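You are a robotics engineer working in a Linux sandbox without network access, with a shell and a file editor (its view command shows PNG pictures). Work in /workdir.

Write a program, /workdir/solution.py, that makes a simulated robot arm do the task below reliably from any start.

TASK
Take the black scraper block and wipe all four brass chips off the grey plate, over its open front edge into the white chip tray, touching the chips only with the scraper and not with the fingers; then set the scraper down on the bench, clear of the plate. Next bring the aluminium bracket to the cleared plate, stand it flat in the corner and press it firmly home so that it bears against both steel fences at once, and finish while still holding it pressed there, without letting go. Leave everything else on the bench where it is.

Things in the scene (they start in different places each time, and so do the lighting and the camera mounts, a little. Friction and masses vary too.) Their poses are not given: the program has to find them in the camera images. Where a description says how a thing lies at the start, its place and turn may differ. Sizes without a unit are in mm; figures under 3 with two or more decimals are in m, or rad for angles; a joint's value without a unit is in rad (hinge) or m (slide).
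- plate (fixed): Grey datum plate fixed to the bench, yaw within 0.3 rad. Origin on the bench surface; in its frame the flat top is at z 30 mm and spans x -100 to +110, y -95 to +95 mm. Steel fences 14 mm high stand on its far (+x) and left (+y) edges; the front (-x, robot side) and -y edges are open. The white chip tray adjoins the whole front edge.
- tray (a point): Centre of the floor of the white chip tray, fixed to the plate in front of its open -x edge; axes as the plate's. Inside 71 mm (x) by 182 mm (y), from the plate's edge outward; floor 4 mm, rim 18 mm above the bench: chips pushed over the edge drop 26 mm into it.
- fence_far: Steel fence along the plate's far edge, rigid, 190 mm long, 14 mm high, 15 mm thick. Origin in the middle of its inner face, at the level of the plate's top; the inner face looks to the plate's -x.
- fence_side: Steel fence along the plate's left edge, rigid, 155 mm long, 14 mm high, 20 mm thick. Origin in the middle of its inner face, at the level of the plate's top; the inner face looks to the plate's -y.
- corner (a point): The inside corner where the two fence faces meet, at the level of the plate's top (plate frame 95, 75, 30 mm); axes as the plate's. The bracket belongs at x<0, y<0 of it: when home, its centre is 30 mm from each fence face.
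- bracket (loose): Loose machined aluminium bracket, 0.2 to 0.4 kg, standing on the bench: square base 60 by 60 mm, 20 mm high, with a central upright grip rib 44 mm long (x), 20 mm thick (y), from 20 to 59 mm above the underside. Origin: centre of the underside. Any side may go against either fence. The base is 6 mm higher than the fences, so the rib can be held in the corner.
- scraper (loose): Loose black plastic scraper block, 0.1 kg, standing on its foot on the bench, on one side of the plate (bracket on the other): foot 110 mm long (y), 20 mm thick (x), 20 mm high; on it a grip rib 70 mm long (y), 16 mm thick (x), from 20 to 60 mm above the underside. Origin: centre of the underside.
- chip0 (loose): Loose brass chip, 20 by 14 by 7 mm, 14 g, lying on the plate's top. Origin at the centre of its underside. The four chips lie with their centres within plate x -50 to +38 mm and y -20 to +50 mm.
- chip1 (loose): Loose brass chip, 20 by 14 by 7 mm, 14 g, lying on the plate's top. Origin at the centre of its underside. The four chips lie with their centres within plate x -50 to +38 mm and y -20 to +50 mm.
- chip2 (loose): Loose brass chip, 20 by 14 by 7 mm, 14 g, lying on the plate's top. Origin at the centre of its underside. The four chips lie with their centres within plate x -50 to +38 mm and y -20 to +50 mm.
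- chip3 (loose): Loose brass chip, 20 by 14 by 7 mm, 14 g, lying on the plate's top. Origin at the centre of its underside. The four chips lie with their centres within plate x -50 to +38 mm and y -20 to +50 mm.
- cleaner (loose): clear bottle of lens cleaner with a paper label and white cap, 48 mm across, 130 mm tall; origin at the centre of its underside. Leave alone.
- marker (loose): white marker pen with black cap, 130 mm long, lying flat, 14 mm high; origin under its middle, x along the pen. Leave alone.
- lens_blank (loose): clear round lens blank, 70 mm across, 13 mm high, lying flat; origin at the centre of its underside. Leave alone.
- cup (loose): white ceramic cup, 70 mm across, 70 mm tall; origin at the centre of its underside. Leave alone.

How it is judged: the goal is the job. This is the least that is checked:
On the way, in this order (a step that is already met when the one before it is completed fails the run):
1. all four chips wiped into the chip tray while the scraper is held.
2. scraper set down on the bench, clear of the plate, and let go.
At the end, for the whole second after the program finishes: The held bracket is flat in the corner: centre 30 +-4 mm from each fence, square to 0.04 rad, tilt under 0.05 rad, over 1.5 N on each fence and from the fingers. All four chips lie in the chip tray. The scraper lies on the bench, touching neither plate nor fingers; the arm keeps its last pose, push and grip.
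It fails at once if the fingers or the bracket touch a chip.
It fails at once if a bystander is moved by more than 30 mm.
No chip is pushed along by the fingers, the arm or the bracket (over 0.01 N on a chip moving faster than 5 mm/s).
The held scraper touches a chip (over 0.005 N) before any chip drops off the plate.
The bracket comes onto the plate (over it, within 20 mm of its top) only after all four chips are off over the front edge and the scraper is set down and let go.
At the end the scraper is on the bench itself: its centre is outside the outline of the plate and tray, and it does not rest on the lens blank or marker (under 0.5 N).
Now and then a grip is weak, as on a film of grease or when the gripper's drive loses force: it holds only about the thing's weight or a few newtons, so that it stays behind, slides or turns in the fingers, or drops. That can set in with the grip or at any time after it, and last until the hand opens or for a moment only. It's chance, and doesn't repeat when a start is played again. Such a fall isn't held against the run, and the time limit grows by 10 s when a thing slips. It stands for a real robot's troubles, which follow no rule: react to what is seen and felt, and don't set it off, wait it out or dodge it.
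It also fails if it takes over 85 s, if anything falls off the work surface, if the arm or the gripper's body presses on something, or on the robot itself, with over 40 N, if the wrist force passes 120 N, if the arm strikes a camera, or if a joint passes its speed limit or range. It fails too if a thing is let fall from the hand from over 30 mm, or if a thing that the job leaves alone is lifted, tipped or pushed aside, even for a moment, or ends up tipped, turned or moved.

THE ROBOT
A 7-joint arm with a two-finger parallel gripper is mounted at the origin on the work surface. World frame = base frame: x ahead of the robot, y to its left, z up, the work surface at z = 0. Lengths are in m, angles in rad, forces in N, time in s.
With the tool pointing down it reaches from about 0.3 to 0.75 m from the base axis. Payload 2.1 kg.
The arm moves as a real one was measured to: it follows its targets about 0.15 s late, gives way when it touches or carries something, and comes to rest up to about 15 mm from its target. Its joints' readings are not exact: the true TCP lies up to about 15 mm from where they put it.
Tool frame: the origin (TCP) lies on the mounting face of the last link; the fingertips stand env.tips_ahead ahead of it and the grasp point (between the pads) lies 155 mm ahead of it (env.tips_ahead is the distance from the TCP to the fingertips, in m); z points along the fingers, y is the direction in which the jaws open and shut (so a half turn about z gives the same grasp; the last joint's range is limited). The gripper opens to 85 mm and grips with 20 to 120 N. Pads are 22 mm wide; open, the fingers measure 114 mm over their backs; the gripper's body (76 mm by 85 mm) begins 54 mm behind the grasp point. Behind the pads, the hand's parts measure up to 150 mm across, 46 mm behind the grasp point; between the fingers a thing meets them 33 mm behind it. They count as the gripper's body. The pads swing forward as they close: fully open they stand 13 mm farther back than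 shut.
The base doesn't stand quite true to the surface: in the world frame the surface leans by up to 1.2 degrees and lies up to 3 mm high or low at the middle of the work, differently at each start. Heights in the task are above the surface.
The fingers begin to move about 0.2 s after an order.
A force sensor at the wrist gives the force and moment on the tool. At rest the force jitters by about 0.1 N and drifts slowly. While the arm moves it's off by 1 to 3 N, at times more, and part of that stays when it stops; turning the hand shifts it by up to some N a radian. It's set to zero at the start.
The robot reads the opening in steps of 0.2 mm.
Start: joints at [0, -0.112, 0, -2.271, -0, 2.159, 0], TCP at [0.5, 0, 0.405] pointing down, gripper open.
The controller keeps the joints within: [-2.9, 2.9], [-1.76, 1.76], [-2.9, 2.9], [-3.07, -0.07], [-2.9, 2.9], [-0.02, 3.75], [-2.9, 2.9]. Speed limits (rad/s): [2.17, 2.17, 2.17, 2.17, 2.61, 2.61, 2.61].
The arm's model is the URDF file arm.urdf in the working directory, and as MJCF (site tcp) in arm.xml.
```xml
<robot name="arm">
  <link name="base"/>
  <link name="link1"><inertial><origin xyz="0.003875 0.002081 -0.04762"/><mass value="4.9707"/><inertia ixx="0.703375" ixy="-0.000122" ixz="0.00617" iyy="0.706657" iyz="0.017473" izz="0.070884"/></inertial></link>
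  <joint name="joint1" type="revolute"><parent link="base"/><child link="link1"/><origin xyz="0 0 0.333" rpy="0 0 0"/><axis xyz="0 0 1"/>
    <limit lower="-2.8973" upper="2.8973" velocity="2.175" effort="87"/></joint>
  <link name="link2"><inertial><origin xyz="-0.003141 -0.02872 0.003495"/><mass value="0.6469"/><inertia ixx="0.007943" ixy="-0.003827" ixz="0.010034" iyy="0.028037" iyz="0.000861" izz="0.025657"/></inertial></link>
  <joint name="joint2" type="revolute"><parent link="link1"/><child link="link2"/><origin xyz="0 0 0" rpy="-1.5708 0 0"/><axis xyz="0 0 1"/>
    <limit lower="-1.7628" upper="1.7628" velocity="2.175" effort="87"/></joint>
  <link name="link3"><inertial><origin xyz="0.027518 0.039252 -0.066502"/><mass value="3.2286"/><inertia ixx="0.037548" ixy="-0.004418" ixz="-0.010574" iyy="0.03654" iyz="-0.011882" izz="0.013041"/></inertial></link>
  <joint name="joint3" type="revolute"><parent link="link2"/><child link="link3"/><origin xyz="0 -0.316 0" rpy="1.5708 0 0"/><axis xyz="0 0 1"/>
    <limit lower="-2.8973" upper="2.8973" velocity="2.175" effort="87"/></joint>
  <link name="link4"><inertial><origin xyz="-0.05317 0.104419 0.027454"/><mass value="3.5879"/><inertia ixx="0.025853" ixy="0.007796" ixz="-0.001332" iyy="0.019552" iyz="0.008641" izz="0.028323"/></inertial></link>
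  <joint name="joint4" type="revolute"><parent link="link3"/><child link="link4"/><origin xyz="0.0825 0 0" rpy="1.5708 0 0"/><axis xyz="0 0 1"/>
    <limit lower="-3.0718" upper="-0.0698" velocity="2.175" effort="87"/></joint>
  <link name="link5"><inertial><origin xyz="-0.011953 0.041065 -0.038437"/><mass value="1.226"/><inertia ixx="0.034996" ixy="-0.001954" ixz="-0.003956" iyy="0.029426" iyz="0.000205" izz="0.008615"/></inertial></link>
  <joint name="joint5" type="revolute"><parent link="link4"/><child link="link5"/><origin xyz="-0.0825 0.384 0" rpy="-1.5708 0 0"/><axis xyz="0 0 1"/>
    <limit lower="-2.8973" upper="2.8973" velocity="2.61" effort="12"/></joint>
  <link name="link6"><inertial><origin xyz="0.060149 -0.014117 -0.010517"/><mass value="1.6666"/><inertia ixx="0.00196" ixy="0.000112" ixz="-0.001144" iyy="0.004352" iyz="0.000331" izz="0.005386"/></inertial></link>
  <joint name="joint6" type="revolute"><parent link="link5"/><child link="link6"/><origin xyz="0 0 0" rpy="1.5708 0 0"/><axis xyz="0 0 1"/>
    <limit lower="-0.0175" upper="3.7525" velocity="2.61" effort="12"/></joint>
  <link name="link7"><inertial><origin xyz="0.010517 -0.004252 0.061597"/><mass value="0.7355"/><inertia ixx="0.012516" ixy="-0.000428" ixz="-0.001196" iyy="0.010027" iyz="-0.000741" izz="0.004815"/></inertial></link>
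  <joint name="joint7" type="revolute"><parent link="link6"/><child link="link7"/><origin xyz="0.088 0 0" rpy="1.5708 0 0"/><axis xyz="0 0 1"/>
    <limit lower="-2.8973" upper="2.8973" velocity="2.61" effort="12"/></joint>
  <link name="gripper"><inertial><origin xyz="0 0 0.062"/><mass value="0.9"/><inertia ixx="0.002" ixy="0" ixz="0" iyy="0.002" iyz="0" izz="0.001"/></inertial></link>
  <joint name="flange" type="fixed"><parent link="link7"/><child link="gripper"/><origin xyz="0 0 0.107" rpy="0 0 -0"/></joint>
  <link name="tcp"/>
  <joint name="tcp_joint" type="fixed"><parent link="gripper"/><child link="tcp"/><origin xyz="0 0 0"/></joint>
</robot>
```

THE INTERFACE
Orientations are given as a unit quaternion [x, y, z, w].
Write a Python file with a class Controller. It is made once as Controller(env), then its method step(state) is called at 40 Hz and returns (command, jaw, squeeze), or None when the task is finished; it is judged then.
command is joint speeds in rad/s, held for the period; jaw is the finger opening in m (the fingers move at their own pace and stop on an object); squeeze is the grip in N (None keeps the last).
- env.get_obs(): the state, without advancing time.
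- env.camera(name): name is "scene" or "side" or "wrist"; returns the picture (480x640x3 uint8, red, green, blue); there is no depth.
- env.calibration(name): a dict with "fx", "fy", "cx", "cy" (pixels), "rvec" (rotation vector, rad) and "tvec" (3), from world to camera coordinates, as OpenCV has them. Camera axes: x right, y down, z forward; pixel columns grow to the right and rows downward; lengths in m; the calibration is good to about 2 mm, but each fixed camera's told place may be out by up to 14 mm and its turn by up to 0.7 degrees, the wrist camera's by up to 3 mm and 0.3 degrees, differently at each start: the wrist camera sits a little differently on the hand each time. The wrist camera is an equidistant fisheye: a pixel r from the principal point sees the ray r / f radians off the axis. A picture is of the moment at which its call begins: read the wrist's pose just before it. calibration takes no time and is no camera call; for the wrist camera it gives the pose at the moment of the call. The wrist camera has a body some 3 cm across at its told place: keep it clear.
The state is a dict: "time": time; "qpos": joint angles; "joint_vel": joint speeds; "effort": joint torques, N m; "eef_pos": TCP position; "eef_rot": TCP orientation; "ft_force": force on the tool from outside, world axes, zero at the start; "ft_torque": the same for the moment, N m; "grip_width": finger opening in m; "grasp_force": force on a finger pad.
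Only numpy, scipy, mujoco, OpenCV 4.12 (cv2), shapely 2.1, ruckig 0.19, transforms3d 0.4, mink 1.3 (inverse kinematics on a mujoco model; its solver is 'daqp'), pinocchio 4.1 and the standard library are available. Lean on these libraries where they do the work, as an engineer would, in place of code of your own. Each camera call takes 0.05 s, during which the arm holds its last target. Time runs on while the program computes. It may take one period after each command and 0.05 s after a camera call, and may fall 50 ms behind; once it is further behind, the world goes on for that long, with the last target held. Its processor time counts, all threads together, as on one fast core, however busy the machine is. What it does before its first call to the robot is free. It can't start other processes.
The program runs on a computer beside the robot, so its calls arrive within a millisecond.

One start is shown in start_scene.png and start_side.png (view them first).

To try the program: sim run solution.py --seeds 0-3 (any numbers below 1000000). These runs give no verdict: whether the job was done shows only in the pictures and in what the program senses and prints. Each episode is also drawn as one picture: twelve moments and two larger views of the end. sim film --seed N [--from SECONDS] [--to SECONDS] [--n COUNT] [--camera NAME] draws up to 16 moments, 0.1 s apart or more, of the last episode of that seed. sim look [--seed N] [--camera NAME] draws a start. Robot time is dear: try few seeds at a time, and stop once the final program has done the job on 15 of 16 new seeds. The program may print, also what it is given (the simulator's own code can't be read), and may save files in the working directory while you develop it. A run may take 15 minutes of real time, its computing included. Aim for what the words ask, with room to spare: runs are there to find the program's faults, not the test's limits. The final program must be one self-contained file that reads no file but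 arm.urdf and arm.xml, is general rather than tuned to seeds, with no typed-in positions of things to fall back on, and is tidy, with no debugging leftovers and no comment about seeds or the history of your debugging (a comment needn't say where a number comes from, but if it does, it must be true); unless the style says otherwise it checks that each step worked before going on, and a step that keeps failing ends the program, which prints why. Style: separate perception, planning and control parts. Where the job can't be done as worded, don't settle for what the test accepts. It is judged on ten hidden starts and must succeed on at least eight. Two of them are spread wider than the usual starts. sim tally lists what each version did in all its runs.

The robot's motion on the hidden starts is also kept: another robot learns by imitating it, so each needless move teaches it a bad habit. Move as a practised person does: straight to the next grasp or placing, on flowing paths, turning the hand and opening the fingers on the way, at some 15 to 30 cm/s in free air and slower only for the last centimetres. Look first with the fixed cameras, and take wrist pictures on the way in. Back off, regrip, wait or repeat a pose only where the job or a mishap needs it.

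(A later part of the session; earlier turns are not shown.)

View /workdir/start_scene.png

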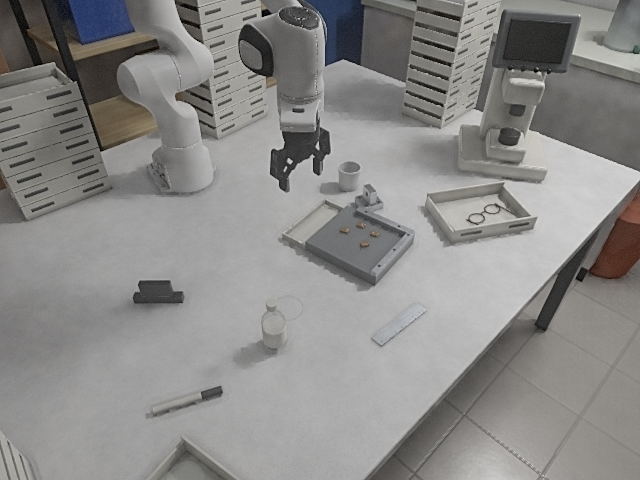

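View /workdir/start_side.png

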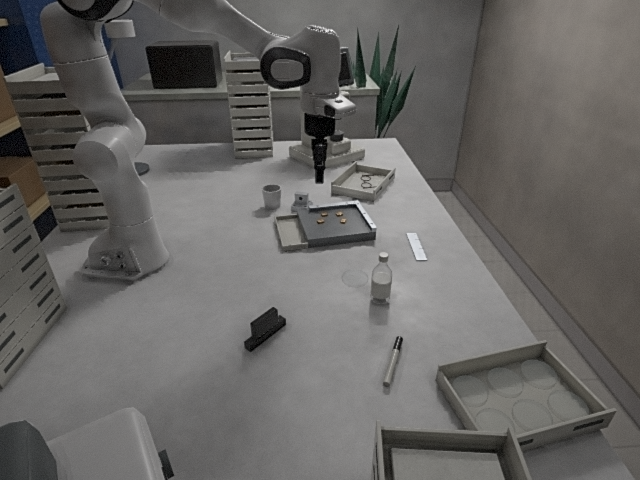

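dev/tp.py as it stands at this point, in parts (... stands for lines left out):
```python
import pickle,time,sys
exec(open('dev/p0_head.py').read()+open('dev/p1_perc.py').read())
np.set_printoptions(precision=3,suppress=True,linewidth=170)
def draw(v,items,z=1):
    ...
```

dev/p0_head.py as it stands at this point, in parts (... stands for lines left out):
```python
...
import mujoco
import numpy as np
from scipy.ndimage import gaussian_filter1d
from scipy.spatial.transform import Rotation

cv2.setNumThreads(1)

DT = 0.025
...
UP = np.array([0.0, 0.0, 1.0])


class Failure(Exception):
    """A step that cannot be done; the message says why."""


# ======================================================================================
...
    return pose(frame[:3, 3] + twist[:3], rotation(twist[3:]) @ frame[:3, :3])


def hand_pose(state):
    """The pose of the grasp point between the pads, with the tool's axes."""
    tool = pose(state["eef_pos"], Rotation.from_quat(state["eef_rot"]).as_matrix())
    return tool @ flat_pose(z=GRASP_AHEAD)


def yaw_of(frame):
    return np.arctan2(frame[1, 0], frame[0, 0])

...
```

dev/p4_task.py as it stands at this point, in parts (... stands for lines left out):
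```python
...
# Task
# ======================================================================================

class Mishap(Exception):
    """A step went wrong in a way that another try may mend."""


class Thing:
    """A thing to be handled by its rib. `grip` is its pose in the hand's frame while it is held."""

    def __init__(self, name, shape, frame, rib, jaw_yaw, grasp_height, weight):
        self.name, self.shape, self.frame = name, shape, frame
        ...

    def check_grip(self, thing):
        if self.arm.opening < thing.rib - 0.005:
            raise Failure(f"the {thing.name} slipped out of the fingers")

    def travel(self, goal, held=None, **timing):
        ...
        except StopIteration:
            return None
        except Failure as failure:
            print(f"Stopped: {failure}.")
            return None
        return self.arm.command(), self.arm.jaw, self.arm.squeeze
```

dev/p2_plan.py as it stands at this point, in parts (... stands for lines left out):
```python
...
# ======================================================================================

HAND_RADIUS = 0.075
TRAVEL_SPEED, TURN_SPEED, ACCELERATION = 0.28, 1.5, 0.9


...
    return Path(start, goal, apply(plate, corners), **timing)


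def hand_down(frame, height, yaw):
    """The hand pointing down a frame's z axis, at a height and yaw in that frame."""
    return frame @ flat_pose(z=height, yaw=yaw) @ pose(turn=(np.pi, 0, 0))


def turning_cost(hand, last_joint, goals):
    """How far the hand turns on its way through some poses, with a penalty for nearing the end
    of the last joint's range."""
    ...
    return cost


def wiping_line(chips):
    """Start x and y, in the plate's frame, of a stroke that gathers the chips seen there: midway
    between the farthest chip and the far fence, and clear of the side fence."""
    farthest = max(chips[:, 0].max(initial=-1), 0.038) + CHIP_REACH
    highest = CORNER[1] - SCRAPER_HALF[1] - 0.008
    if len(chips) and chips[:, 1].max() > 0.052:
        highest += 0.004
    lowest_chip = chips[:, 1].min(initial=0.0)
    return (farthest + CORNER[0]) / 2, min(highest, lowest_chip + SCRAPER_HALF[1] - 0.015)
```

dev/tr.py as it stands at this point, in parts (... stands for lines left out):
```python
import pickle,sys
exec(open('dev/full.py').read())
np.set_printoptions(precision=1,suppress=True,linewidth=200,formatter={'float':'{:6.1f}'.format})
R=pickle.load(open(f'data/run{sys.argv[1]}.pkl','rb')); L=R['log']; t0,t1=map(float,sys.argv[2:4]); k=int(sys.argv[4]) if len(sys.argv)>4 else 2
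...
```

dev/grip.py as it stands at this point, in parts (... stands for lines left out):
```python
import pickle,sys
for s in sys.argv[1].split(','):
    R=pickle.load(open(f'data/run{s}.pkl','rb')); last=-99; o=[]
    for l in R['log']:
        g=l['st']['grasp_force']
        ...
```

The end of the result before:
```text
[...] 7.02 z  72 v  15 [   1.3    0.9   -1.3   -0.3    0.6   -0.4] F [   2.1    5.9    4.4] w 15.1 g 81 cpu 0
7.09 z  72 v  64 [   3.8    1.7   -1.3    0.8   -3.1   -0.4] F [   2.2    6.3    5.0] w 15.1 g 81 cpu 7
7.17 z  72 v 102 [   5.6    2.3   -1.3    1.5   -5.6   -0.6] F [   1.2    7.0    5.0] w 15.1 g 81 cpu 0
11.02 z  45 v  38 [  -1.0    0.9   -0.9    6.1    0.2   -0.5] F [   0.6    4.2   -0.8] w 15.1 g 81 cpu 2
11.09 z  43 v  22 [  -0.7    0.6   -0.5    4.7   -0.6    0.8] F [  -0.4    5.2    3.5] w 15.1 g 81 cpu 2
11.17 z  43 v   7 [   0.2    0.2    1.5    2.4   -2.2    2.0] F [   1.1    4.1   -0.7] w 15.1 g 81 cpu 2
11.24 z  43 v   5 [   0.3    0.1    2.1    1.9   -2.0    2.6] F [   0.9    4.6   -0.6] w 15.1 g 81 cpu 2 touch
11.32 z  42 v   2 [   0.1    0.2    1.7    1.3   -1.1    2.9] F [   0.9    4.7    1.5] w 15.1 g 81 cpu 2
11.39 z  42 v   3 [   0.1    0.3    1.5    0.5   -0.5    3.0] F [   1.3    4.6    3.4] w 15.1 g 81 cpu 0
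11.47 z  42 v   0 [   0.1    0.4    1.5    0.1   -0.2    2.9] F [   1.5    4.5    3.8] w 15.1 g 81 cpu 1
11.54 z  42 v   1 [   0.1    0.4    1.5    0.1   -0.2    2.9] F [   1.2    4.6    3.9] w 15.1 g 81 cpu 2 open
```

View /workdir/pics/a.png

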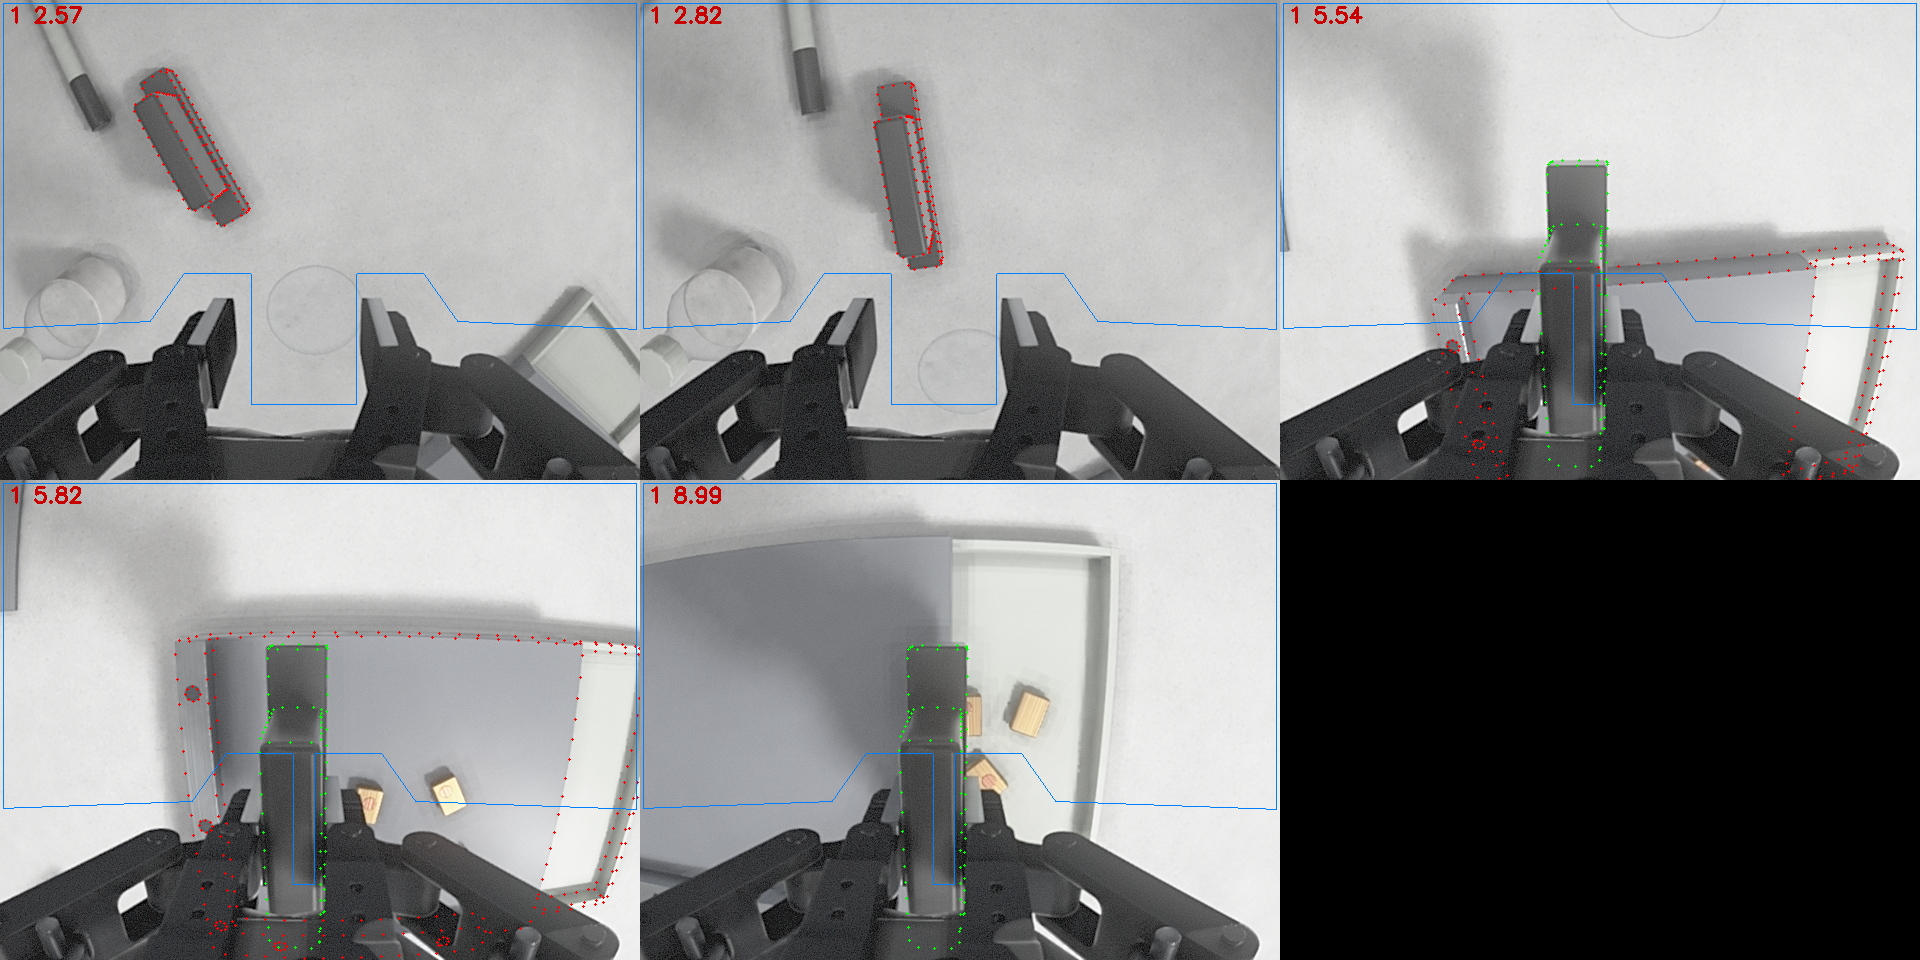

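```bash
cd /workdir; python - <<'E'
s=open('dev/p0_head.py').read()
a=s.index('def hand_pose'); b=s.index('def yaw_of'); s=s[:a]+s[b:]
s=s.replace('''def yaw_of''','''def tilt_of(frame, bench):
    """The angle between the z axes of two frames."""
    return np.arccos(np.clip(frame[:3, 2] @ bench[:3, 2], -1, 1))


def yaw_of''').replace('''class Failure(Exception):
    """A step that cannot be done; the message says why."""
''','''class Mishap(Exception):
    """A step went wrong in a way that another try may mend."""


class Failure(Exception):
    """A step cannot be done; the message says why."""
''')
open('dev/p0_head.py','w').write(s)

s=open('dev/p1_perc.py').read()
a=s.index('def search('); b=s.index('def match_edges')
s=s[:a]+'''def search(views, shape, plane, places, angles, blur, count=1, apart=0.03, rest=np.eye(4)):
    """The best separate (score, pose) matches of a shape that is posed as `rest` at one of the
    places of a plane's frame and turned about that frame's z axis by one of the angles."""
    tiles = np.floor(places[:, :2] / 0.3) @ (1, 100) if len(places) > 2000 else np.zeros(len(places))
    turns = [flat_pose(yaw=angle) @ rest for angle in angles]
    scores = np.zeros((len(turns), len(places)))
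    for tile in np.unique(tiles):
        part = tiles == tile
        for row, turn in zip(scores, turns):
            row[part] = edge_scores(views, shape, plane @ turn, apply(plane, places[part] + turn[:3, 3]), blur)
    matches = []
    while len(matches) < count and len(places) and scores.max() > -1:
        turn, place = np.unravel_index(scores.argmax(), scores.shape)
        matches.append((scores.max(), plane @ shifted(turns[turn], places[place])))
        scores[:, np.linalg.norm(places - places[place], axis=1) < apart] = -1
    return matches


def search_near(views, shape, frame, reach, step, yaws, blur):
    return search(views, shape, frame, grid(reach, reach, step), yaws, blur)[0][1]


'''+s[b:]
s=s.replace('''    matches = [match for depth in depths
               for match in search([view], shape, shifted(rough, sight * depth), grid(reach, reach, step),
                                   yaws, blur, count, 2.1 * step)]
''','''    matches = [match for depth in depths
               for match in search([view], shape, pose(rough[:3, 3] + sight * depth), grid(reach, reach, step),
                                   yaws, blur, count, 2.1 * step, pose(turn=rough[:3, :3]))]
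''')
a=s.index('def align_fixed_cameras'); b=s.index('def bench_places')
s=s[:a]+'''def plate_in_fixed_view(view, plate):
    rough = search_near([view], PLATE, plate, 0.06, 0.005, np.arange(-0.06, 0.07, 0.03), 2.0)
    return fit_best(view, PLATE, rough, (0.01, 0.01, 0.01, 0.01, 0.01, 0.05), 0.027, 0.003,
                    np.arange(-0.04, 0.05, 0.02), 1.0, (-0.02, 0, 0.02), 6)[0]


'''+s[b:]
s=s.replace('''        places = places[view.values(edges, apply(plate, places + UP * height)) > 0.015]
    return places''','''        amount = np.minimum(amount, view.values(edges, apply(plate, places + UP * height)))
    return places[amount > max(0.015, np.percentile(amount, 60))]''').replace('''    """The places above which every view shows some edges, or cannot see."""
''','''    """The places above which every view shows some edges, or cannot see."""
    amount = np.inf
''')
s=s.replace("def __init__(self, image, calibration, opening=None):\n        self.image = image","def __init__(self, image, calibration, opening=None, hand=None):\n        self.image, self.hand = image, hand")
s=s.replace('''"""One picture with its camera model. A jaw opening marks it as the wrist camera's."""''','''"""One picture with its camera model and the hand's pose at that moment. A jaw opening marks
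    it as the wrist camera's."""''')
s=s.replace('''        return np.percentile(self.values(self.grey, apply(plate, grid(0.2, 0.3, 0.02))), 70)''','''        if self.fisheye:
            return np.percentile(self.grey[:270:8, ::8], 80)
        return np.percentile(self.values(self.grey, apply(plate, grid(0.2, 0.3, 0.02))), 70)''')
s=s.replace('''def chips_on_plate(view, plate):
    centres, _ = brass_blobs(view, plate, PLATE_TOP + CHIP_HEIGHT / 2)
    return centres[over_plate(centres)]
''','''def chips_on_plate(view, plate):
    centres = brass_patches(view, plate, PLATE_TOP + CHIP_HEIGHT / 2)
    return centres[over_plate(centres, front=PLATE_FRONT + 0.006)]


def chips_in_tray(view, plate):
    centres = brass_patches(view, plate, CHIP_HEIGHT)
    return centres[over_plate(centres, front=TRAY_FRONT) & (centres[:, 0] < PLATE_FRONT + 0.006)]
''').replace("def brass_blobs","def brass_patches").replace('"""Centres (in the frame) and top areas of the brass-coloured patches in a picture."""','"""Where a picture\'s chip-sized, brass-coloured patches lie, at a height in a frame."""').replace('''    sized = (areas > 60 * MM ** 2) & (areas < 3000 * MM ** 2)
    return here[sized], areas[sized]''','''    return here[(areas > 60 * MM ** 2) & (areas < 3000 * MM ** 2)]''')
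open('dev/p1_perc.py','w').write(s)

s=open('dev/p3_ctrl.py').read()
s=s.replace("        self.hand = hand_pose(state)\n",'''        self.tool = pose(state["eef_pos"], Rotation.from_quat(state["eef_rot"]).as_matrix())
        self.hand = self.tool @ self.mount
''').replace("        self.state = None\n","        self.mount = flat_pose(z=GRASP_AHEAD)\n        self.state = None\n        self.pausing = False\n")
s=s.replace('''    @property
    def exerted''','''    def turn_mount(self, angle):
        """Allow for the hand's being turned about its axis from where the joint readings put it."""
        turn = flat_pose(yaw=angle)
        self.mount, self.hand, self.reference = self.mount @ turn, self.hand @ turn, self.reference @ turn

    @property
    def exerted''')
a=s.index('    def _solve'); b=s.index('    def _motion')
s=s[:a]+'''    def _solve(self, configuration, hand):
        self.tool_task.set_target(mink.SE3.from_matrix(hand @ inverse(self.mount)))
        for _ in range(2):
            configuration.integrate_inplace(
                mink.solve_ik(configuration, [self.tool_task, self.posture_task], DT, "daqp",
                              damping=1e-4, limits=self.limits), DT)
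        return configuration.q

    def can_reach(self, goals):
        """Whether the hand can go through some poses with the joints well inside their ranges."""
        scratch, hand = mink.Configuration(self.model, self.kinematics.q), self.reference
        low, high = self.model.jnt_range.T
        for goal in goals:
            for share in np.linspace(0, 1, 12):
                angles = self._solve(scratch, displaced(hand, share * difference(goal, hand)))
                if np.any(angles < low + 0.15) or np.any(angles > high - 0.15) or angles[3] > -0.6:
                    return False
            hand = goal
        return True

'''+s[b:]
s=s.replace("angles = self._solve()","angles = self._solve(self.kinematics, self.reference)")
s=s.replace('''        command = (angles + np.linalg.solve(stiffness, torque) - self.target) / DT
        command = speed + limited(command - speed, 0.9)
        command /= max(1.0, np.max(np.abs(command) / self.MAX_SPEED))
''','''        target = angles + np.linalg.solve(stiffness, torque)
        if self.pausing:  # the target is about to stand for two periods: centre it in that gap
            target += speed * DT
        command = np.clip((target - self.target) / DT, -self.MAX_SPEED, self.MAX_SPEED)
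''').replace("MAX_SPEED = np.array([1.6, 1.6, 1.6, 1.6, 2.0, 2.0, 2.2])","MAX_SPEED = np.array([1.8, 1.8, 1.8, 1.8, 2.2, 2.2, 2.4])")
s=s.replace('''        self.wanted = np.asarray(forces) @ directions
''','''        self.wanted = np.asarray(forces) @ directions

    def yield_to_contact(self):
        """Move the reference to where the hand is along the pressed directions, keeping the force."""
        offset = self.yielding @ (self.hand[:3, 3] - self.reference[:3, 3])
        self.reference = shifted(self.reference, offset)
        self.ramp = self.wanted.copy()
        angles = self._solve(self.kinematics, self.reference)
        self.history = deque([(time, angles) for time, _ in self.history], self.history.maxlen)
        self.speed = np.zeros(7)
''')
s=s.replace('''        frame, self.remaining = self.path.at(self.time)
        self.arm.reference = displaced(frame, self.offset)
''','''        frame, self.remaining = self.path.at(self.time)
        self.arm.reference = displaced(frame, self.offset)

    def brake(self):
        """Come to rest on the path, one period per step."""
        for rate in np.linspace(1, 0, 10):
            self.time += rate * DT
            self.arm.reference = displaced(self.path.at(self.time)[0], self.offset)
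            yield
''')
open('dev/p3_ctrl.py','w').write(s)

s=open('dev/p2_plan.py').read()
s=s.replace("0.28, 1.5, 0.9","0.28, 1.4, 0.9")
a=s.index('def hand_down'); b=s.index('def turning_cost')
s=s[:a]+'''def hand_down(height, yaw):
    """The hand pointing down a frame's z axis, at a height and yaw in that frame."""
    return flat_pose(z=height, yaw=yaw) @ pose(turn=(np.pi, 0, 0))


def pad_setback(opening):
    """How much farther back than when shut the pads stand at an opening."""
    return np.interp(opening, (0.03, 0.044, 0.07, 0.085), (0, 0.002, 0.008, 0.013))


class Grasp:
    """A way to hold a rib: the hand's pose in the thing's frame and the width between the pads."""

    def __init__(self, hand, width):
        self.hand, self.width = hand, width
        self.opening = min(width + 0.028, 0.085)


def upright_grasps(shape, tip_height):
    """The two grasps from above across a shape's rib."""
    size = (shape.high - shape.low)[1, :2]
    yaw = np.pi / 2 if size[0] < size[1] else 0.0
    return [Grasp(hand_down(tip_height + TIPS_BEYOND, yaw + flip), size.min()) for flip in (0, np.pi)]


def slanted_grasps(shape):
    """Grasps across or along a shape's rib that lean about the jaws' axis, for a toppled thing."""
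    size, foot_top = (shape.high - shape.low)[1], shape.low[1, 2]
    for yaw, lean in itertools.product(np.arange(4) * np.pi / 2, (-0.9, -0.75, -0.4, 0.4, 0.75, 0.9)):
        tips = hand_down(foot_top + 0.005 + 0.011 * abs(np.sin(lean)), yaw)
        tips = tips @ pose((-0.003 * np.sign(lean), 0, 0), (0, lean, 0))
        width = np.abs(tips[:3, 1]) @ size
        yield Grasp(tips @ flat_pose(z=pad_setback(width) - TIPS_BEYOND), width)


def hand_clearance(hand, grasp, plate, bystanders, chips):
    """The least distance from the opened hand to the bench and the things known to be on it."""
    half, tip = grasp.opening / 2, TIPS_BEYOND - pad_setback(grasp.width)
    spheres = [(x, side * (half + y), z, 0.0) for x in (-0.011, 0.011) for side in (-1, 1)
               for y, z in ((0, tip), (0.008, tip), (0.015, -0.02), (0.032, -0.04), (0.032, -0.08))]
    spheres += [(0, 0, -0.09, 0.05), (-0.066, 0, -0.123, 0.03), (0, 0, -0.17, 0.06), (0, 0, -0.26, 0.10)]
    centres, radii = apply(inverse(plate) @ hand, np.array(spheres)[:, :3]), np.array(spheres)[:, 3]
    outside = np.maximum(np.maximum(PLATE.low - centres[:, None], centres[:, None] - PLATE.high), 0)
    distances = [centres[:, 2], np.linalg.norm(outside, axis=2).min(1)]
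    cylinders = [((inverse(plate) @ frame)[:2, 3], shape.radius + 0.008, shape.height + 0.005)
                 for shape, frame in bystanders]
    cylinders += [(chip[:2], CHIP_REACH + 0.003, chip[2] + CHIP_HEIGHT) for chip in chips]
    for centre, radius, top in cylinders:
        sideways = np.linalg.norm(centres[:, :2] - centre, axis=1) - radius
        distances.append(np.hypot(np.maximum(sideways, 0), np.maximum(centres[:, 2] - top, 0)))
    return (np.min(distances, 0) - radii).min()


def rests_on_bench(shape, frame, plate):
    """Whether a thing lies flat on the bench itself, clear of the plate and the tray."""
    corners = apply(inverse(plate) @ frame, shape.corners)
    heights = np.sort(corners[:, 2])
    outline = MultiPoint(corners[:, :2]).convex_hull
    fixture = box(TRAY_FRONT, -PLATE_HALF_WIDTH, PLATE_BACK, PLATE_HALF_WIDTH)
    return heights[0] < 0.008 and heights[3] - heights[0] < 0.006 and outline.distance(fixture) > 0.008


'''+s[b:]
a=s.index('def wiping_line')
s=s[:a]+'''def wiping_line(chips):
    """Start x and y, in the plate's frame, of a stroke that gathers the chips, seen or not: midway
    between the farthest chip and the far fence, and clear of the side fence."""
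    farthest = chips[:, 0].max(initial=CHIPS_MAX_X) + CHIP_REACH
    highest = CORNER[1] - SCRAPER_HALF[1] - 0.007
    lowest_chip = chips[:, 1].min(initial=0.0)
    return (farthest + CORNER[0]) / 2, min(highest, lowest_chip - CHIP_REACH + SCRAPER_HALF[1])


'''
open('dev/p2_plan.py','w').write(s)
s=open('dev/p1_perc.py').read().replace("CHIP_REACH, CHIP_HEIGHT = 0.0122, 0.007","CHIP_REACH, CHIP_HEIGHT, CHIPS_MAX_X = 0.0122, 0.007, 0.038")
open('dev/p1_perc.py','w').write(s)
s=open('dev/p0_head.py').read().replace("import Rotation\n","import Rotation\nfrom shapely import MultiPoint, box\n")
open('dev/p0_head.py','w').write(s)
s=open('dev/p1_perc.py').read()
s=s.replace("for box in bounds for c in itertools.product(*box)","for part in bounds for c in itertools.product(*part)").replace("for box in bounds for s in self._box_samples(box,","for part in bounds for s in self._box_samples(part,").replace("_box_samples(self, box,","_box_samples(self, part,").replace("box[axis","part[axis").replace("box[a, i], box[b, j]","part[a, i], part[b, j]")
open('dev/p1_perc.py','w').write(s)
E
cat > dev/p1b_eyes.py <<'E'
def locate(view, shape, expected, reach):
    """The pose of a thing within reach of where it is expected in a wrist view, or None."""
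    turn = 0.03 if shape is PLATE else 0.07
    wide = reach > 0.015
    frame, support = fit_best(view, shape, expected, (0.01, 0.01, 0.008, 0.006, 0.006, 0.06), reach,
                              max(reach / 10, 0.0015), (-turn, 0, turn) if wide else (0,), 2.5,
                              (-0.008, 0, 0.008) if wide else (0,), 2)
    trace("locate", len(shape.low), support, difference(frame, expected), view, shape, frame)
    return frame if support > 0.5 else None


def held_pose(view, shape, grip):
    """A held thing's pose in the hand's frame, and whether it has slipped from the given one.
    It can only slide and turn in the plane of the pads. It is then hidden in the view."""
    across = np.abs(grip[1, :3]) > 0.7
    firm = np.r_[np.full(3, 0.002), np.full(3, 0.002)]
    loose = np.r_[np.where(across, 0.003, 0.006), np.where(across, 0.06, 0.003)]
    frame, support = fit([view], shape, view.hand @ grip, firm, (12, 8, 5, 3, 2))
    pads = pose(turn=(np.pi / 2, 0, 0))
    rest = inverse(view.hand @ pads) @ frame
    guesses = search([view], shape, view.hand @ pads, grid(0.02, 0.02, 0.004) + (0, 0.008, 0),
                     np.arange(-0.45, 0.46, 0.15), 4.0, 2, 0.007, rest)
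    other, other_support = max((fit([view], shape, guess, loose, (9, 6, 4, 2)) for _, guess in guesses),
                               key=lambda f: f[1])
    if other_support > support + 0.08:
        frame, support = other, other_support
    moved = np.linalg.norm(apply(frame, shape.corners) - apply(view.hand @ grip, shape.corners), axis=1)
    trace("held", len(shape.low), support, np.r_[difference(inverse(view.hand) @ frame, grip), moved.max(), other_support], view, shape, frame)
    view.hide(apply(frame, shape.corners))
    if support < 0.4:
        return grip, True
    return inverse(view.hand) @ frame, moved.max() > 0.007


def find_fallen(view, shape, plate, place, reach):
    """The pose of a thing that has fallen within reach of a place (x, y in the plate's frame),
    standing, leaning or lying, or None."""
    leans = [(0, 0, 0), (0.3, 0, 0), (0, 0.3, 0), (0.55, 0, 0), (0, 0.55, 0)]
    if shape is SCRAPER:
        sides = [rotation(lean) @ rotation((0, 1.62, 0))
                 for lean in ((0, 0, 0), (0.3, 0, 0), (-0.3, 0, 0), (0, 0.45, 0), (0, -0.45, 0))]
    else:
        sides = [rotation(turn) for turn in ((1.57, 0, 0), (2.04, 0, 0), (0, 1.7, 0))]
    step, blur = (0.004, 3.0) if view.fisheye else (0.005, 1.5)
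    best = (0.0, 0.0, None)
    for turn in [rotation(lean) for lean in leans] + sides:
        rest = pose(-turn @ shape.centre, turn)
        height = -apply(rest, shape.corners)[:, 2].min()
        places = grid(reach, reach, step) + np.r_[place, height]
        places = np.vstack([places[~over_plate(places, -0.01)],
                            places[over_plate(places, 0.01, TRAY_FRONT)] + UP * 0.028])
        if shape is SCRAPER:
            places = places[darkness(view, plate, apply(plate, places))]
        else:
            places = with_edges([view], plate, places, 0.0)
        period = np.pi if turn[2, 2] > 0.99 else 2 * np.pi
        for _, guess in search([view], shape, plate, places, np.arange(0, period, 0.13), blur, 2, 0.012, rest):
            spread = (0.01, 0.01, 0.01, 0.1, 0.1, 0.1) if view.fisheye else (0.005,) * 3 + (0.05,) * 3
            frame, support = fit([view], shape, guess, spread, (9, 7, 5, 4, 3, 2, 2) if view.fisheye else (3, 2))
            best = max(best, (likeness(view, shape, frame, plate), support, frame), key=lambda b: b[0] + b[1])
        if best[1] > 0.72 and best[0] > 0.4 and period == np.pi:
            break
    if best[2] is not None: trace("fallen", len(shape.low), best[1], np.r_[difference(inverse(plate) @ best[2], np.eye(4)), best[0]], view, shape, best[2])
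    return best[2] if best[1] > 0.5 and best[0] > 0.2 else None


class Eyes:
    """Takes the pictures and keeps the cameras' corrections."""

    def __init__(self, env, arm):
        self.env, self.arm = env, arm
        self.shifts = {"scene": np.zeros(3), "side": np.zeros(3)}

    def catch_up(self):
        self.arm.sense(self.env.get_obs())

    def picture(self, name):
        self.catch_up()
        calibration, arm = self.env.calibration(name), self.arm
        view = View(self.env.camera(name), calibration, arm.opening if name == "wrist" else None, arm.hand)
        if name == "wrist":
            view.from_world = view.from_world @ arm.tool @ flat_pose(z=GRASP_AHEAD) @ inverse(arm.hand)
        else:
            view.from_world = view.from_world @ pose(self.shifts[name])
        self.catch_up()
        return view

    def survey(self):
        """Poses of the plate, the chips (in its frame), the scraper, the bracket, the bottle and
        the cup. The plate also serves to bring the cameras into agreement: the fixed ones correct
        the hand's turn, and the wrist camera corrects their places."""
        fixed, wrist = [self.picture(name) for name in self.shifts], self.picture("wrist")
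        plate = find_plate(fixed, wrist)
        chips = chips_on_plate(wrist, plate)
        seen = [plate_in_fixed_view(view, plate) for view in fixed]
        turn = Rotation.from_matrix([frame[:3, :3] for frame in seen]).mean().as_matrix()
        correction = np.clip(wrap(yaw_of(plate) - yaw_of(turn)), -0.05, 0.05)
        self.arm.turn_mount(correction)
        plate = wrist.hand @ flat_pose(yaw=correction) @ inverse(wrist.hand) @ plate
        for name, view, frame in zip(self.shifts, fixed, seen):
            sight = (frame[:3, 3] - view.eye) / np.linalg.norm(frame[:3, 3] - view.eye)
            error = frame[:3, 3] - plate[:3, 3]
            self.shifts[name] = error - sight * (error @ sight)
            view.from_world = view.from_world @ pose(self.shifts[name])
            view.hide_hand()
        things = find_loose_things(fixed, pose(plate[:3, 3], turn))
        self.catch_up()
        return plate, chips, *things


E
cat > dev/p4_task.py <<'E'
# ======================================================================================
# Task
# ======================================================================================

TRIES = 5
SQUEEZE = 80.0
TOUCH_FORCE, WIPE_FORCE, FENCE_FORCE, SEAT_FORCE = 2.2, 4.0, 12.0, 5.0
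OVERTRAVEL = 0.005


class Thing:
    """What is known of a thing to be handled. While it is held, `grasp` is how and `grip` is its
    pose in the hand's frame; after a fall, `lost_at` is where to look for it."""

    def __init__(self, name, shape, frame, tip_height, weight):
        self.name, self.shape, self.weight = name, shape, weight
        self.frame = self.home = frame
        self.grasps = upright_grasps(shape, tip_height)
        self.grasp = self.grip = self.lost_at = None
        self.slipped = False


class Job:
    """The task, as generators that yield once per control period."""

    def __init__(self, eyes, arm):
        self.eyes, self.arm = eyes, arm
        self.move = None

    def run(self):
        self.plate, self.chips, scraper, bracket, bottle, cup = self.eyes.survey()
        self.bystanders = [(BOTTLE, bottle), (CUP, cup)]
        scraper = Thing("scraper", SCRAPER, scraper, 0.027, 1.0)
        bracket = Thing("bracket", BRACKET, bracket, 0.026, 3.0)
        yield from self.attempt("wiping the plate", self.wipe, scraper)
        yield from self.attempt("putting the scraper away", self.put_away, scraper)
        yield from self.attempt("seating the bracket", self.seat, bracket)

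    def attempt(self, title, step, thing):
        for tries_left in reversed(range(TRIES)):
            try:
                return (yield from step(thing))
            except Mishap as mishap:
                if not tries_left:
                    raise Failure(f"{title} keeps failing: {mishap}")
                print(f"Trouble {title}: {mishap}.")
                note("mishap")
                self.arm.relax()
                if self.move:
                    yield from self.move.brake()
                self.move = None

    # ---- the three steps ----

    def wipe(self, scraper):
        arm = self.arm
        x, y = wiping_line(self.chips)
        starts = [flat_pose(x, y, PLATE_TOP, yaw) for yaw in (0, np.pi)]
        yield from self.take(scraper, starts)
        start = self.handiest(scraper, starts)
        yield from self.land_on_plate(scraper, start, WIPE_FORCE)
        note("stroke")
        end = self.plate @ shifted(start, (PLATE_FRONT + SCRAPER_HALF[0] - 0.006 - x, 0, 0)) @ inverse(scraper.grip)

        def watch():
            self.check_grip(scraper)
            if np.linalg.norm(arm.exerted) > 25:
                raise Mishap("the scraper caught on something")

        yield from self.follow(Path(arm.reference, self.level_with_hand(end), speed=0.12, creep=0.03,
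                                    creep_speed=0.08), watch)
        self.chips = chips_on_plate(self.eyes.picture("scene"), self.plate)
        arm.relax()
        if len(self.chips):
            raise Mishap("chips are left on the plate")

    def put_away(self, scraper):
        if scraper.grip is None:
            yield from self.find_again(scraper)
            if tilt_of(scraper.frame, self.plate) > 0.1 or not rests_on_bench(SCRAPER, scraper.frame, self.plate):
                yield from self.take(scraper, [inverse(self.plate) @ scraper.home], finish_on_bench=True)
            if scraper.grip is None:
                return
        home = self.plate @ self.handiest(
            scraper, [inverse(self.plate) @ scraper.home @ flat_pose(yaw=yaw) for yaw in (0, np.pi)])

        def look():
            view = self.eyes.picture("wrist")
            self.check_hold(view, scraper)
            note("tray", len(chips_in_tray(view, self.plate)))
            return home

        yield from self.land(scraper, home, WIPE_FORCE, look, (0.09,))
        yield from self.release(scraper)

    def seat(self, bracket):
        arm = self.arm
        x, y = CORNER[:2] - BRACKET_HALF
        landings = [flat_pose(x - 0.007, y - 0.007, PLATE_TOP, k * np.pi / 2) for k in range(4)]
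        yield from self.take(bracket, landings)
        landing = self.handiest(bracket, landings)
        yield from self.land_on_plate(bracket, landing, SEAT_FORCE)
        note("slide")
        seated = shifted(landing, (0.007, 0.007, 0))
        home = self.level_with_hand(self.plate @ seated @ inverse(bracket.grip))
        yield from self.follow(Path(arm.reference, home, speed=0.04), lambda: self.check_grip(bracket))
        note("press")
        axes = self.plate[:3, :3].T * [[1], [1], [-1]]
        arm.press(axes, [FENCE_FORCE, FENCE_FORCE, SEAT_FORCE])
        recent = deque(maxlen=12)
        for _ in range(round(3 / DT)):
            yield
            self.check_grip(bracket)
            if np.max(axes[:2] @ (arm.hand - home)[:3, 3]) > 0.006:
                break
            recent.append(arm.hand[:3, 3] if np.min(axes[:2] @ arm.exerted) > 0.85 * FENCE_FORCE else None)
            if len(recent) == recent.maxlen and all(p is not None for p in recent) \
                    and np.ptp(recent, axis=0).max() < 0.4 * MM:
                if self.sits_in_corner(bracket, seated):
                    return
                break
        bracket.frame = self.plate @ seated
        yield from self.release(bracket)
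        raise Mishap("the bracket did not press home firmly")

    def sits_in_corner(self, bracket, seated):
        view = self.eyes.picture("wrist")
        self.check_hold(view, bracket)
        plate = locate(view, PLATE, self.plate, 0.004)
        self.plate = self.plate if plate is None else plate
        error = difference(inverse(self.plate) @ view.hand @ bracket.grip, seated)
        note("end", error * 1e3, self.arm.exerted @ self.plate[:3, :3])
        return np.abs(error[:3]).max() < 0.003 and np.abs(error[3:]).max() < 0.025

    # ---- taking and placing ----

    def take(self, thing, places, finish_on_bench=False):
        """See to it that the thing is held upright, ready to go to one of some places."""
        if thing.grip is not None:
            if thing.grasp in thing.grasps:
                return
            yield from self.land(thing, thing.frame, WIPE_FORCE)
            yield from self.release(thing)
        yield from self.find_again(thing)
        if tilt_of(thing.frame, self.plate) > 0.6:
            yield from self.stand_up(thing)
            if finish_on_bench:
                return
        grasp = min(thing.grasps, key=lambda g: min(
            self.turning([thing.frame @ g.hand, self.plate @ place @ g.hand]) for place in places))
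        yield from self.pick(thing, grasp)

    def pick(self, thing, grasp):
        arm = self.arm
        note("pick")
        arm.jaw, arm.squeeze = grasp.opening, SQUEEZE
        sightings = []

        def look():
            frame = locate(self.eyes.picture("wrist"), thing.shape, thing.frame, 0.008 if sightings else 0.025)
            if frame is not None:
                sightings.append(frame)
                thing.frame = frame
            return thing.frame @ grasp.hand

        def watch():
            if self.move.remaining > 0.06:
                arm.tare()
            elif not sightings and not self.move.looks:
                thing.lost_at = thing.frame[:3, 3]
                raise Mishap(f"the {thing.name} is not where it was expected")
            elif arm.exerted @ -self.plate[:3, 2] > 10:
                thing.lost_at = thing.frame[:3, 3]
                raise Mishap(f"the fingers ran into something at the {thing.name}")
            elif self.move.remaining < 0.003 and self.move.settled:
                arm.jaw = 0.0

        goal = thing.frame @ grasp.hand
        gap = difference(goal, arm.reference)
        if np.linalg.norm(gap[:3]) < 0.03 and np.linalg.norm(gap[3:]) < 0.7 and arm.opening > grasp.width + 0.01:
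            sightings.append(thing.frame)
            arm.tare()
            yield from self.follow(Path(arm.reference, look(), speed=0.08), watch)
        else:
            path = travel_path(arm.reference, goal, self.plate, self.bystanders, TIPS_BEYOND, 0.10, 0.095,
                               creep=0.012, creep_speed=0.08)
            yield from self.follow(path, watch, look, (0.16, 0.09))
        note("close")
        arm.jaw = 0.0
        openings = deque(maxlen=8)
        for _ in range(round(1.5 / DT)):
            yield
            openings.append(arm.opening)
            stopped = len(openings) == openings.maxlen and np.ptp(openings) < 0.5 * MM
            if arm.state["grasp_force"] > 0.5 * SQUEEZE or stopped and arm.opening < grasp.width + 0.004:
                break
        if abs(arm.opening - grasp.width) > 0.004:
            thing.lost_at = thing.frame[:3, 3]
            yield from self.open_fingers(grasp.opening)
            raise Mishap(f"the fingers did not close on the {thing.name}'s rib")
        thing.grasp, thing.grip, thing.slipped = grasp, inverse(arm.hand) @ thing.frame, False
        arm.weight = thing.weight

    def land(self, thing, place, force, look=None, looks=()):
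        """Carry the held thing to a place and let it down until it bears with a force. look()
        gives the place anew."""
        arm, down = self.arm, -self.plate[:3, 2]
        note("carry")

        def goal():
            return shifted(place @ inverse(thing.grip), down * OVERTRAVEL)

        def height():
            return (place @ inverse(thing.grip) - arm.hand)[:3, 3] @ down

        def aim():
            nonlocal place
            place = look()
            return goal()

        close = False

        def watch():
            nonlocal close
            self.check_grip(thing)
            if self.move.remaining > 0.05 or self.move.time < 0.3:
                arm.tare()
            elif close:
                return arm.exerted @ down > TOUCH_FORCE
            elif arm.exerted @ down > 8:
                raise Mishap(f"the {thing.name} came down on something")
            elif height() < 0.006:
                close = True
                arm.tare()

        below = (place @ inverse(thing.grip) - place)[:3, 3] @ -down
        if np.linalg.norm((arm.hand @ thing.grip - place)[:3, 3]) < 0.015 and abs(height()) < 0.004:
            close = True
            arm.tare()
        else:
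            path = travel_path(arm.reference, goal(), self.plate, self.bystanders, below, 0.075, 0.05,
                               creep=0.015, creep_speed=0.035)
            yield from self.follow(path, watch, aim, looks)
        note("touch", height() * 1e3)
        arm.press([down], [force])
        arm.yield_to_contact()
        for _ in range(round(1.5 / DT)):
            self.check_grip(thing)
            if arm.exerted @ down > TOUCH_FORCE and height() < 0.0045:
                thing.frame = shifted(arm.hand @ thing.grip, down * height())
                return
            yield
        raise Mishap(f"the {thing.name} did not come to rest on the surface")

    def land_on_plate(self, thing, place, force):
        """Land on a place in the plate's frame; a thing that slipped on the way is gripped anew."""
        sightings = []

        def look():
            view = self.eyes.picture("wrist")
            self.check_hold(view, thing)
            plate = locate(view, PLATE, self.plate, 0.006 if sightings else 0.018)
            if plate is not None:
                sightings.append(plate)
                self.plate = plate
            return self.plate @ place

        yield from self.land(thing, self.plate @ place, force, look, (0.135, 0.065))
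        if thing.slipped:
            yield from self.release(thing)
            raise Mishap(f"the {thing.name} slipped in the fingers")

    def release(self, thing):
        note("open")
        self.arm.relax()
        self.arm.weight = 0.0
        yield from self.open_fingers(thing.grasp.opening)
        thing.grip = None

    def open_fingers(self, opening):
        self.arm.jaw = opening
        for _ in range(round(1.5 / DT)):
            if self.arm.opening > max(opening - 0.016, 0.9 * opening - 0.011) + 0.0:
                return
            yield
        raise Failure("the fingers do not open")

    # ---- mishaps ----

    def check_grip(self, thing):
        if self.arm.opening < thing.grasp.width - 0.005:
            thing.lost_at = (self.arm.hand @ thing.grip)[:3, 3]
            thing.grip, self.arm.weight, self.arm.jaw = None, 0.0, thing.grasp.opening
            raise Mishap(f"the {thing.name} slipped out of the fingers")

    def check_hold(self, view, thing):
        thing.grip, slipped = held_pose(view, thing.shape, thing.grip)
        thing.slipped |= slipped

    def find_again(self, thing):
        """Look down on where a lost thing should be; failing that, ask the scene camera."""
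        if thing.lost_at is None:
            return
        arm = self.arm
        note("find")
        arm.jaw = 0.07
        place = apply(inverse(self.plate), thing.lost_at)[:2]
        now = inverse(self.plate) @ arm.reference
        above = self.plate @ pose(np.r_[place, 0]) @ hand_down(0.18, yaw_of(now)) @ flat_pose(0.035)
        corner = apply(self.plate, np.r_[now[:2, 3], 0.18])
        yield from self.follow(Path(arm.reference, above, [corner] if now[2, 3] < 0.14 else ()))
        for _ in range(6):
            yield
        view = self.eyes.picture("wrist")
        frame = find_fallen(view, thing.shape, self.plate, place, 0.09)
        self.eyes.catch_up()
        if frame is None:
            view = self.eyes.picture("scene")
            view.hide_hand()
            frame = find_fallen(view, thing.shape, self.plate, place, 0.2)
            self.eyes.catch_up()
            if frame is not None:
                thing.lost_at = apply(frame, thing.shape.centre)
            raise Mishap(f"the {thing.name} is not in sight")
        thing.frame, thing.lost_at = frame, None
        self.nearby_chips = np.vstack([chips_on_plate(view, self.plate), chips_in_tray(view, self.plate)])

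    def stand_up(self, thing):
        """Take a toppled thing with a slanted hand and stand it on the bench, where it lies or
        where it came from."""
        local = inverse(self.plate) @ thing.frame
        places = [thing.home @ flat_pose(yaw=yaw) for yaw in (0, np.pi)]
        if rests_on_bench(thing.shape, thing.frame, self.plate):
            axis = np.cross(local[:3, 2], UP)
            upright = rotation(axis / np.linalg.norm(axis) * tilt_of(local, np.eye(4))) @ local[:3, :3]
            places.append(self.plate @ flat_pose(*apply(local, thing.shape.centre)[:2], 0, yaw_of(upright)))
        options = []
        for grasp, place in itertools.product(slanted_grasps(thing.shape), places):
            hands = [thing.frame @ grasp.hand, place @ grasp.hand]
            slant = max(np.pi - tilt_of(hand, self.plate) for hand in hands)
            room = min(hand_clearance(h, grasp, self.plate, self.bystanders, self.nearby_chips) for h in hands)
            if slant < 1.0 and room > 0.001:
                way = np.linalg.norm((hands[1] - hands[0])[:3, 3])
                options.append((5 * slant + self.turning(hands) + 10 * way, hands, grasp, place))
        for _, hands, grasp, place in sorted(options, key=lambda option: option[0]):
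            if self.arm.can_reach(hands):
                self.eyes.catch_up()
                yield from self.pick(thing, grasp)
                thing.frame = place
                yield from self.land(thing, place, WIPE_FORCE)
                yield from self.release(thing)
                return
        raise Failure(f"the {thing.name} has toppled where the hand cannot stand it up")

    # ---- moving ----

    def follow(self, path, watch=None, look=None, looks=()):
        """Follow a path. watch() may end the move by returning true; look() is called as the
        length to go falls below each of `looks`, and gives the goal anew."""
        arm, move = self.arm, Move(self.arm, path, looks)
        self.move = move
        while not move.done:
            if watch and watch():
                break
            move.advance()
            arm.pausing = move.look_due()
            yield
            if arm.pausing:
                arm.pausing = False
                move.aim(look())
        self.move = None

    def turning(self, goals):
        return turning_cost(self.arm.hand, self.arm.state["qpos"][6], goals)

    def handiest(self, thing, places):
        """The place, in the plate's frame, that the held thing gets to with the least turning."""
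        return min(places, key=lambda place: self.turning([self.plate @ place @ inverse(thing.grip)]))

    def level_with_hand(self, goal):
        up = self.plate[:3, 2]
        return shifted(goal, up * ((self.arm.reference - goal)[:3, 3] @ up))


class Controller:
    def __init__(self, env):
        self.arm = Arm()
        self.steps = Job(Eyes(env, self.arm), self.arm).run()

    def step(self, state):
        if self.arm.state is None:
            self.arm.start(state)
        self.arm.sense(state)
        try:
            next(self.steps)
        except StopIteration:
            return None
        except Failure as failure:
            print(f"Stopped: {failure}.")
            return None
        return self.arm.command(), self.arm.jaw, self.arm.squeeze
E
python - <<'E'
s=open('dev/p3_ctrl.py').read()
s=s.replace('''    """Leads the arm's reference along a path whose goal can be changed on the way."""

    def __init__(self, arm, path):
        self.arm, self.path = arm, path
        self.goal = self.planned''','''    """Leads the arm's reference along a path whose goal can be changed on the way. `looks` are
    the lengths still to go at which a picture is due."""

    def __init__(self, arm, path, looks=()):
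        self.arm, self.path, self.looks = arm, path, list(looks)
        self.planned''')
s=s.replace('''    @property
    def done(self):
        return self.time >= self.path.duration and np.linalg.norm((self.wanted - self.offset)[:3]) < 0.4 * MM

    def aim(self, goal):
        self.goal, self.wanted = goal, difference(goal, self.planned)
''','''    @property
    def settled(self):
        return np.linalg.norm((self.wanted - self.offset)[:3]) < 0.5 * MM

    @property
    def done(self):
        return self.time >= self.path.duration and self.settled

    def look_due(self):
        before = len(self.looks)
        self.looks = [length for length in self.looks if length < self.remaining]
        return len(self.looks) < before

    def aim(self, goal):
        self.wanted = difference(goal, self.planned)
''')
open('dev/p3_ctrl.py','w').write(s)
s=open('dev/p4_task.py').read().replace("max(opening - 0.016, 0.9 * opening - 0.011) + 0.0","opening - 0.008")
open('dev/p4_task.py','w').write(s)
E
bash dev/go.sh; cat > dev/th.py <<'E'
import pickle,time,sys
exec(open('dev/full.py').read())
np.set_printoptions(precision=1,suppress=True,linewidth=200)
def trace(k,n,s,d,*a): global last; last=(s,d[-1])
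rng=np.random.default_rng(0)
for s in sys.argv[1].split(','):
  R=pickle.load(open(f'data/run{s}.pkl','rb'))
  for k,kind,sh,T,su in R['fits']:
    if kind!='held': continue
    n,o,c,im=R['pics'][k]; hand=pose(o['eef_pos'],Rotation.from_quat(o['eef_rot']).as_matrix())@flat_pose(z=.155); g=inverse(hand)@T; row=''
    for dx,dz,p in [(0,0,0),(0,-6,0),(0,-12,0),(0,-22,0),(0,7,0),(8,0,0),(-12,0,0),(0,-5,.12),(0,-10,-.3)]:
        v=View(im,c,o['grip_width'],hand); t=time.process_time()
        g2,sl=held_pose(v,globals()[sh],pose((dx*MM,0,dz*MM),(0,p,0))@g); t=time.process_time()-t
        e=np.linalg.norm(apply(g2,globals()[sh].corners)-apply(g,globals()[sh].corners),axis=1).max()
        row+=' | %d %4.1f %.2f/%.2f'%(sl,e*1e3,*last)
    print(s,sh,row,'%.0f'%(t*1e3))
E
python dev/th.py 0,1
```

```text
0 SCRAPER  | 0  0.0 0.73/0.71 | 1  2.7 0.74/0.74 | 1  3.2 0.72/0.72 | 1  4.3 0.79/0.79 | 0  2.8 0.79/0.79 | 1  3.6 0.78/0.78 | 1  1.4 0.71/0.71 | 1  3.7 0.79/0.79 | 1  0.2 0.76/0.76 19
0 SCRAPER  | 0  0.0 0.73/0.71 | 0  0.7 0.73/0.73 | 1  1.0 0.73/0.73 | 1  4.1 0.75/0.75 | 0  2.3 0.75/0.75 | 1  1.0 0.75/0.75 | 1  1.4 0.70/0.70 | 0 12.9 0.70/0.77 | 1  1.1 0.75/0.75 20
0 SCRAPER  | 0  0.2 0.75/0.76 | 0  0.5 0.74/0.74 | 1  1.0 0.74/0.74 | 1  3.6 0.79/0.79 | 0  2.6 0.77/0.77 | 1  1.1 0.74/0.74 | 1  4.9 0.75/0.75 | 1  3.9 0.76/0.76 | 1  4.3 0.75/0.75 19
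0 BRACKET  | 0  0.1 0.64/0.61 | 0  1.2 0.60/0.60 | 1  1.5 0.63/0.63 | 1 26.3 0.63/0.63 | 1 25.4 0.61/0.61 | 1  0.5 0.62/0.62 | 1  0.5 0.62/0.62 | 1 24.0 0.62/0.62 | 1  1.2 0.62/0.62 19
0 BRACKET  | 0  0.2 0.62/0.66 | 1 25.9 0.66/0.66 | 1 25.9 0.66/0.66 | 1 28.2 0.65/0.65 | 1 26.5 0.66/0.66 | 1 27.5 0.65/0.65 | 1 16.6 0.56/0.56 | 1 26.0 0.67/0.67 | 1 11.8 0.61/0.61 19
0 BRACKET  | 0  0.1 0.69/0.65 | 1 27.3 0.65/0.65 | 1  0.4 0.69/0.69 | 1  6.0 0.67/0.67 | 0  6.4 0.59/0.65 | 1 27.0 0.65/0.65 | 1  0.1 0.69/0.69 | 1 24.1 0.72/0.72 | 1  0.3 0.69/0.69 23
1 SCRAPER  | 0  0.1 0.70/0.70 | 1 26.6 0.74/0.74 | 1 25.3 0.74/0.74 | 1 24.4 0.74/0.74 | 1  1.7 0.68/0.68 | 1  1.5 0.75/0.75 | 1  0.9 0.68/0.68 | 1 12.4 0.69/0.69 | 1  4.2 0.64/0.64 22
1 SCRAPER  | 0  0.2 0.68/0.65 | 0  5.4 0.66/0.65 | 1 21.2 0.64/0.64 | 1 28.2 0.66/0.66 | 0  7.0 0.63/0.67 | 1  3.3 0.68/0.68 | 1  2.2 0.64/0.64 | 1  3.7 0.70/0.70 | 1  1.4 0.70/0.70 20
1 SCRAPER  | 0  0.2 0.68/0.66 | 0  5.7 0.73/0.70 | 0  5.8 0.71/0.71 | 1 28.5 0.68/0.68 | 1  2.6 0.68/0.68 | 1  2.2 0.66/0.66 | 1 12.2 0.59/0.59 | 1 27.1 0.70/0.70 | 1  1.4 0.68/0.68 22
1 BRACKET  | 0  0.1 0.77/0.77 | 0  0.7 0.78/0.78 | 1  0.4 0.77/0.77 | 1  8.7 0.56/0.56 | 1  0.3 0.77/0.77 | 1 25.3 0.67/0.67 | 1  0.4 0.77/0.77 | 1 25.0 0.64/0.64 | 1  0.2 0.77/0.77 22
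1 BRACKET  | 0  0.1 0.70/0.56 | 0  4.5 0.59/0.56 | 1  8.3 0.58/0.58 | 1  8.4 0.58/0.58 | 0  5.8 0.62/0.59 | 1 26.3 0.58/0.58 | 1  0.2 0.70/0.70 | 1  2.2 0.71/0.71 | 1  0.6 0.71/0.71 20
1 BRACKET  | 0  0.1 0.76/0.77 | 1 26.0 0.77/0.77 | 1  0.6 0.76/0.76 | 1 26.9 0.75/0.75 | 1 26.4 0.76/0.76 | 1 26.7 0.75/0.75 | 1  0.3 0.76/0.76 | 1 25.8 0.72/0.72 | 1  0.8 0.75/0.75 21
```

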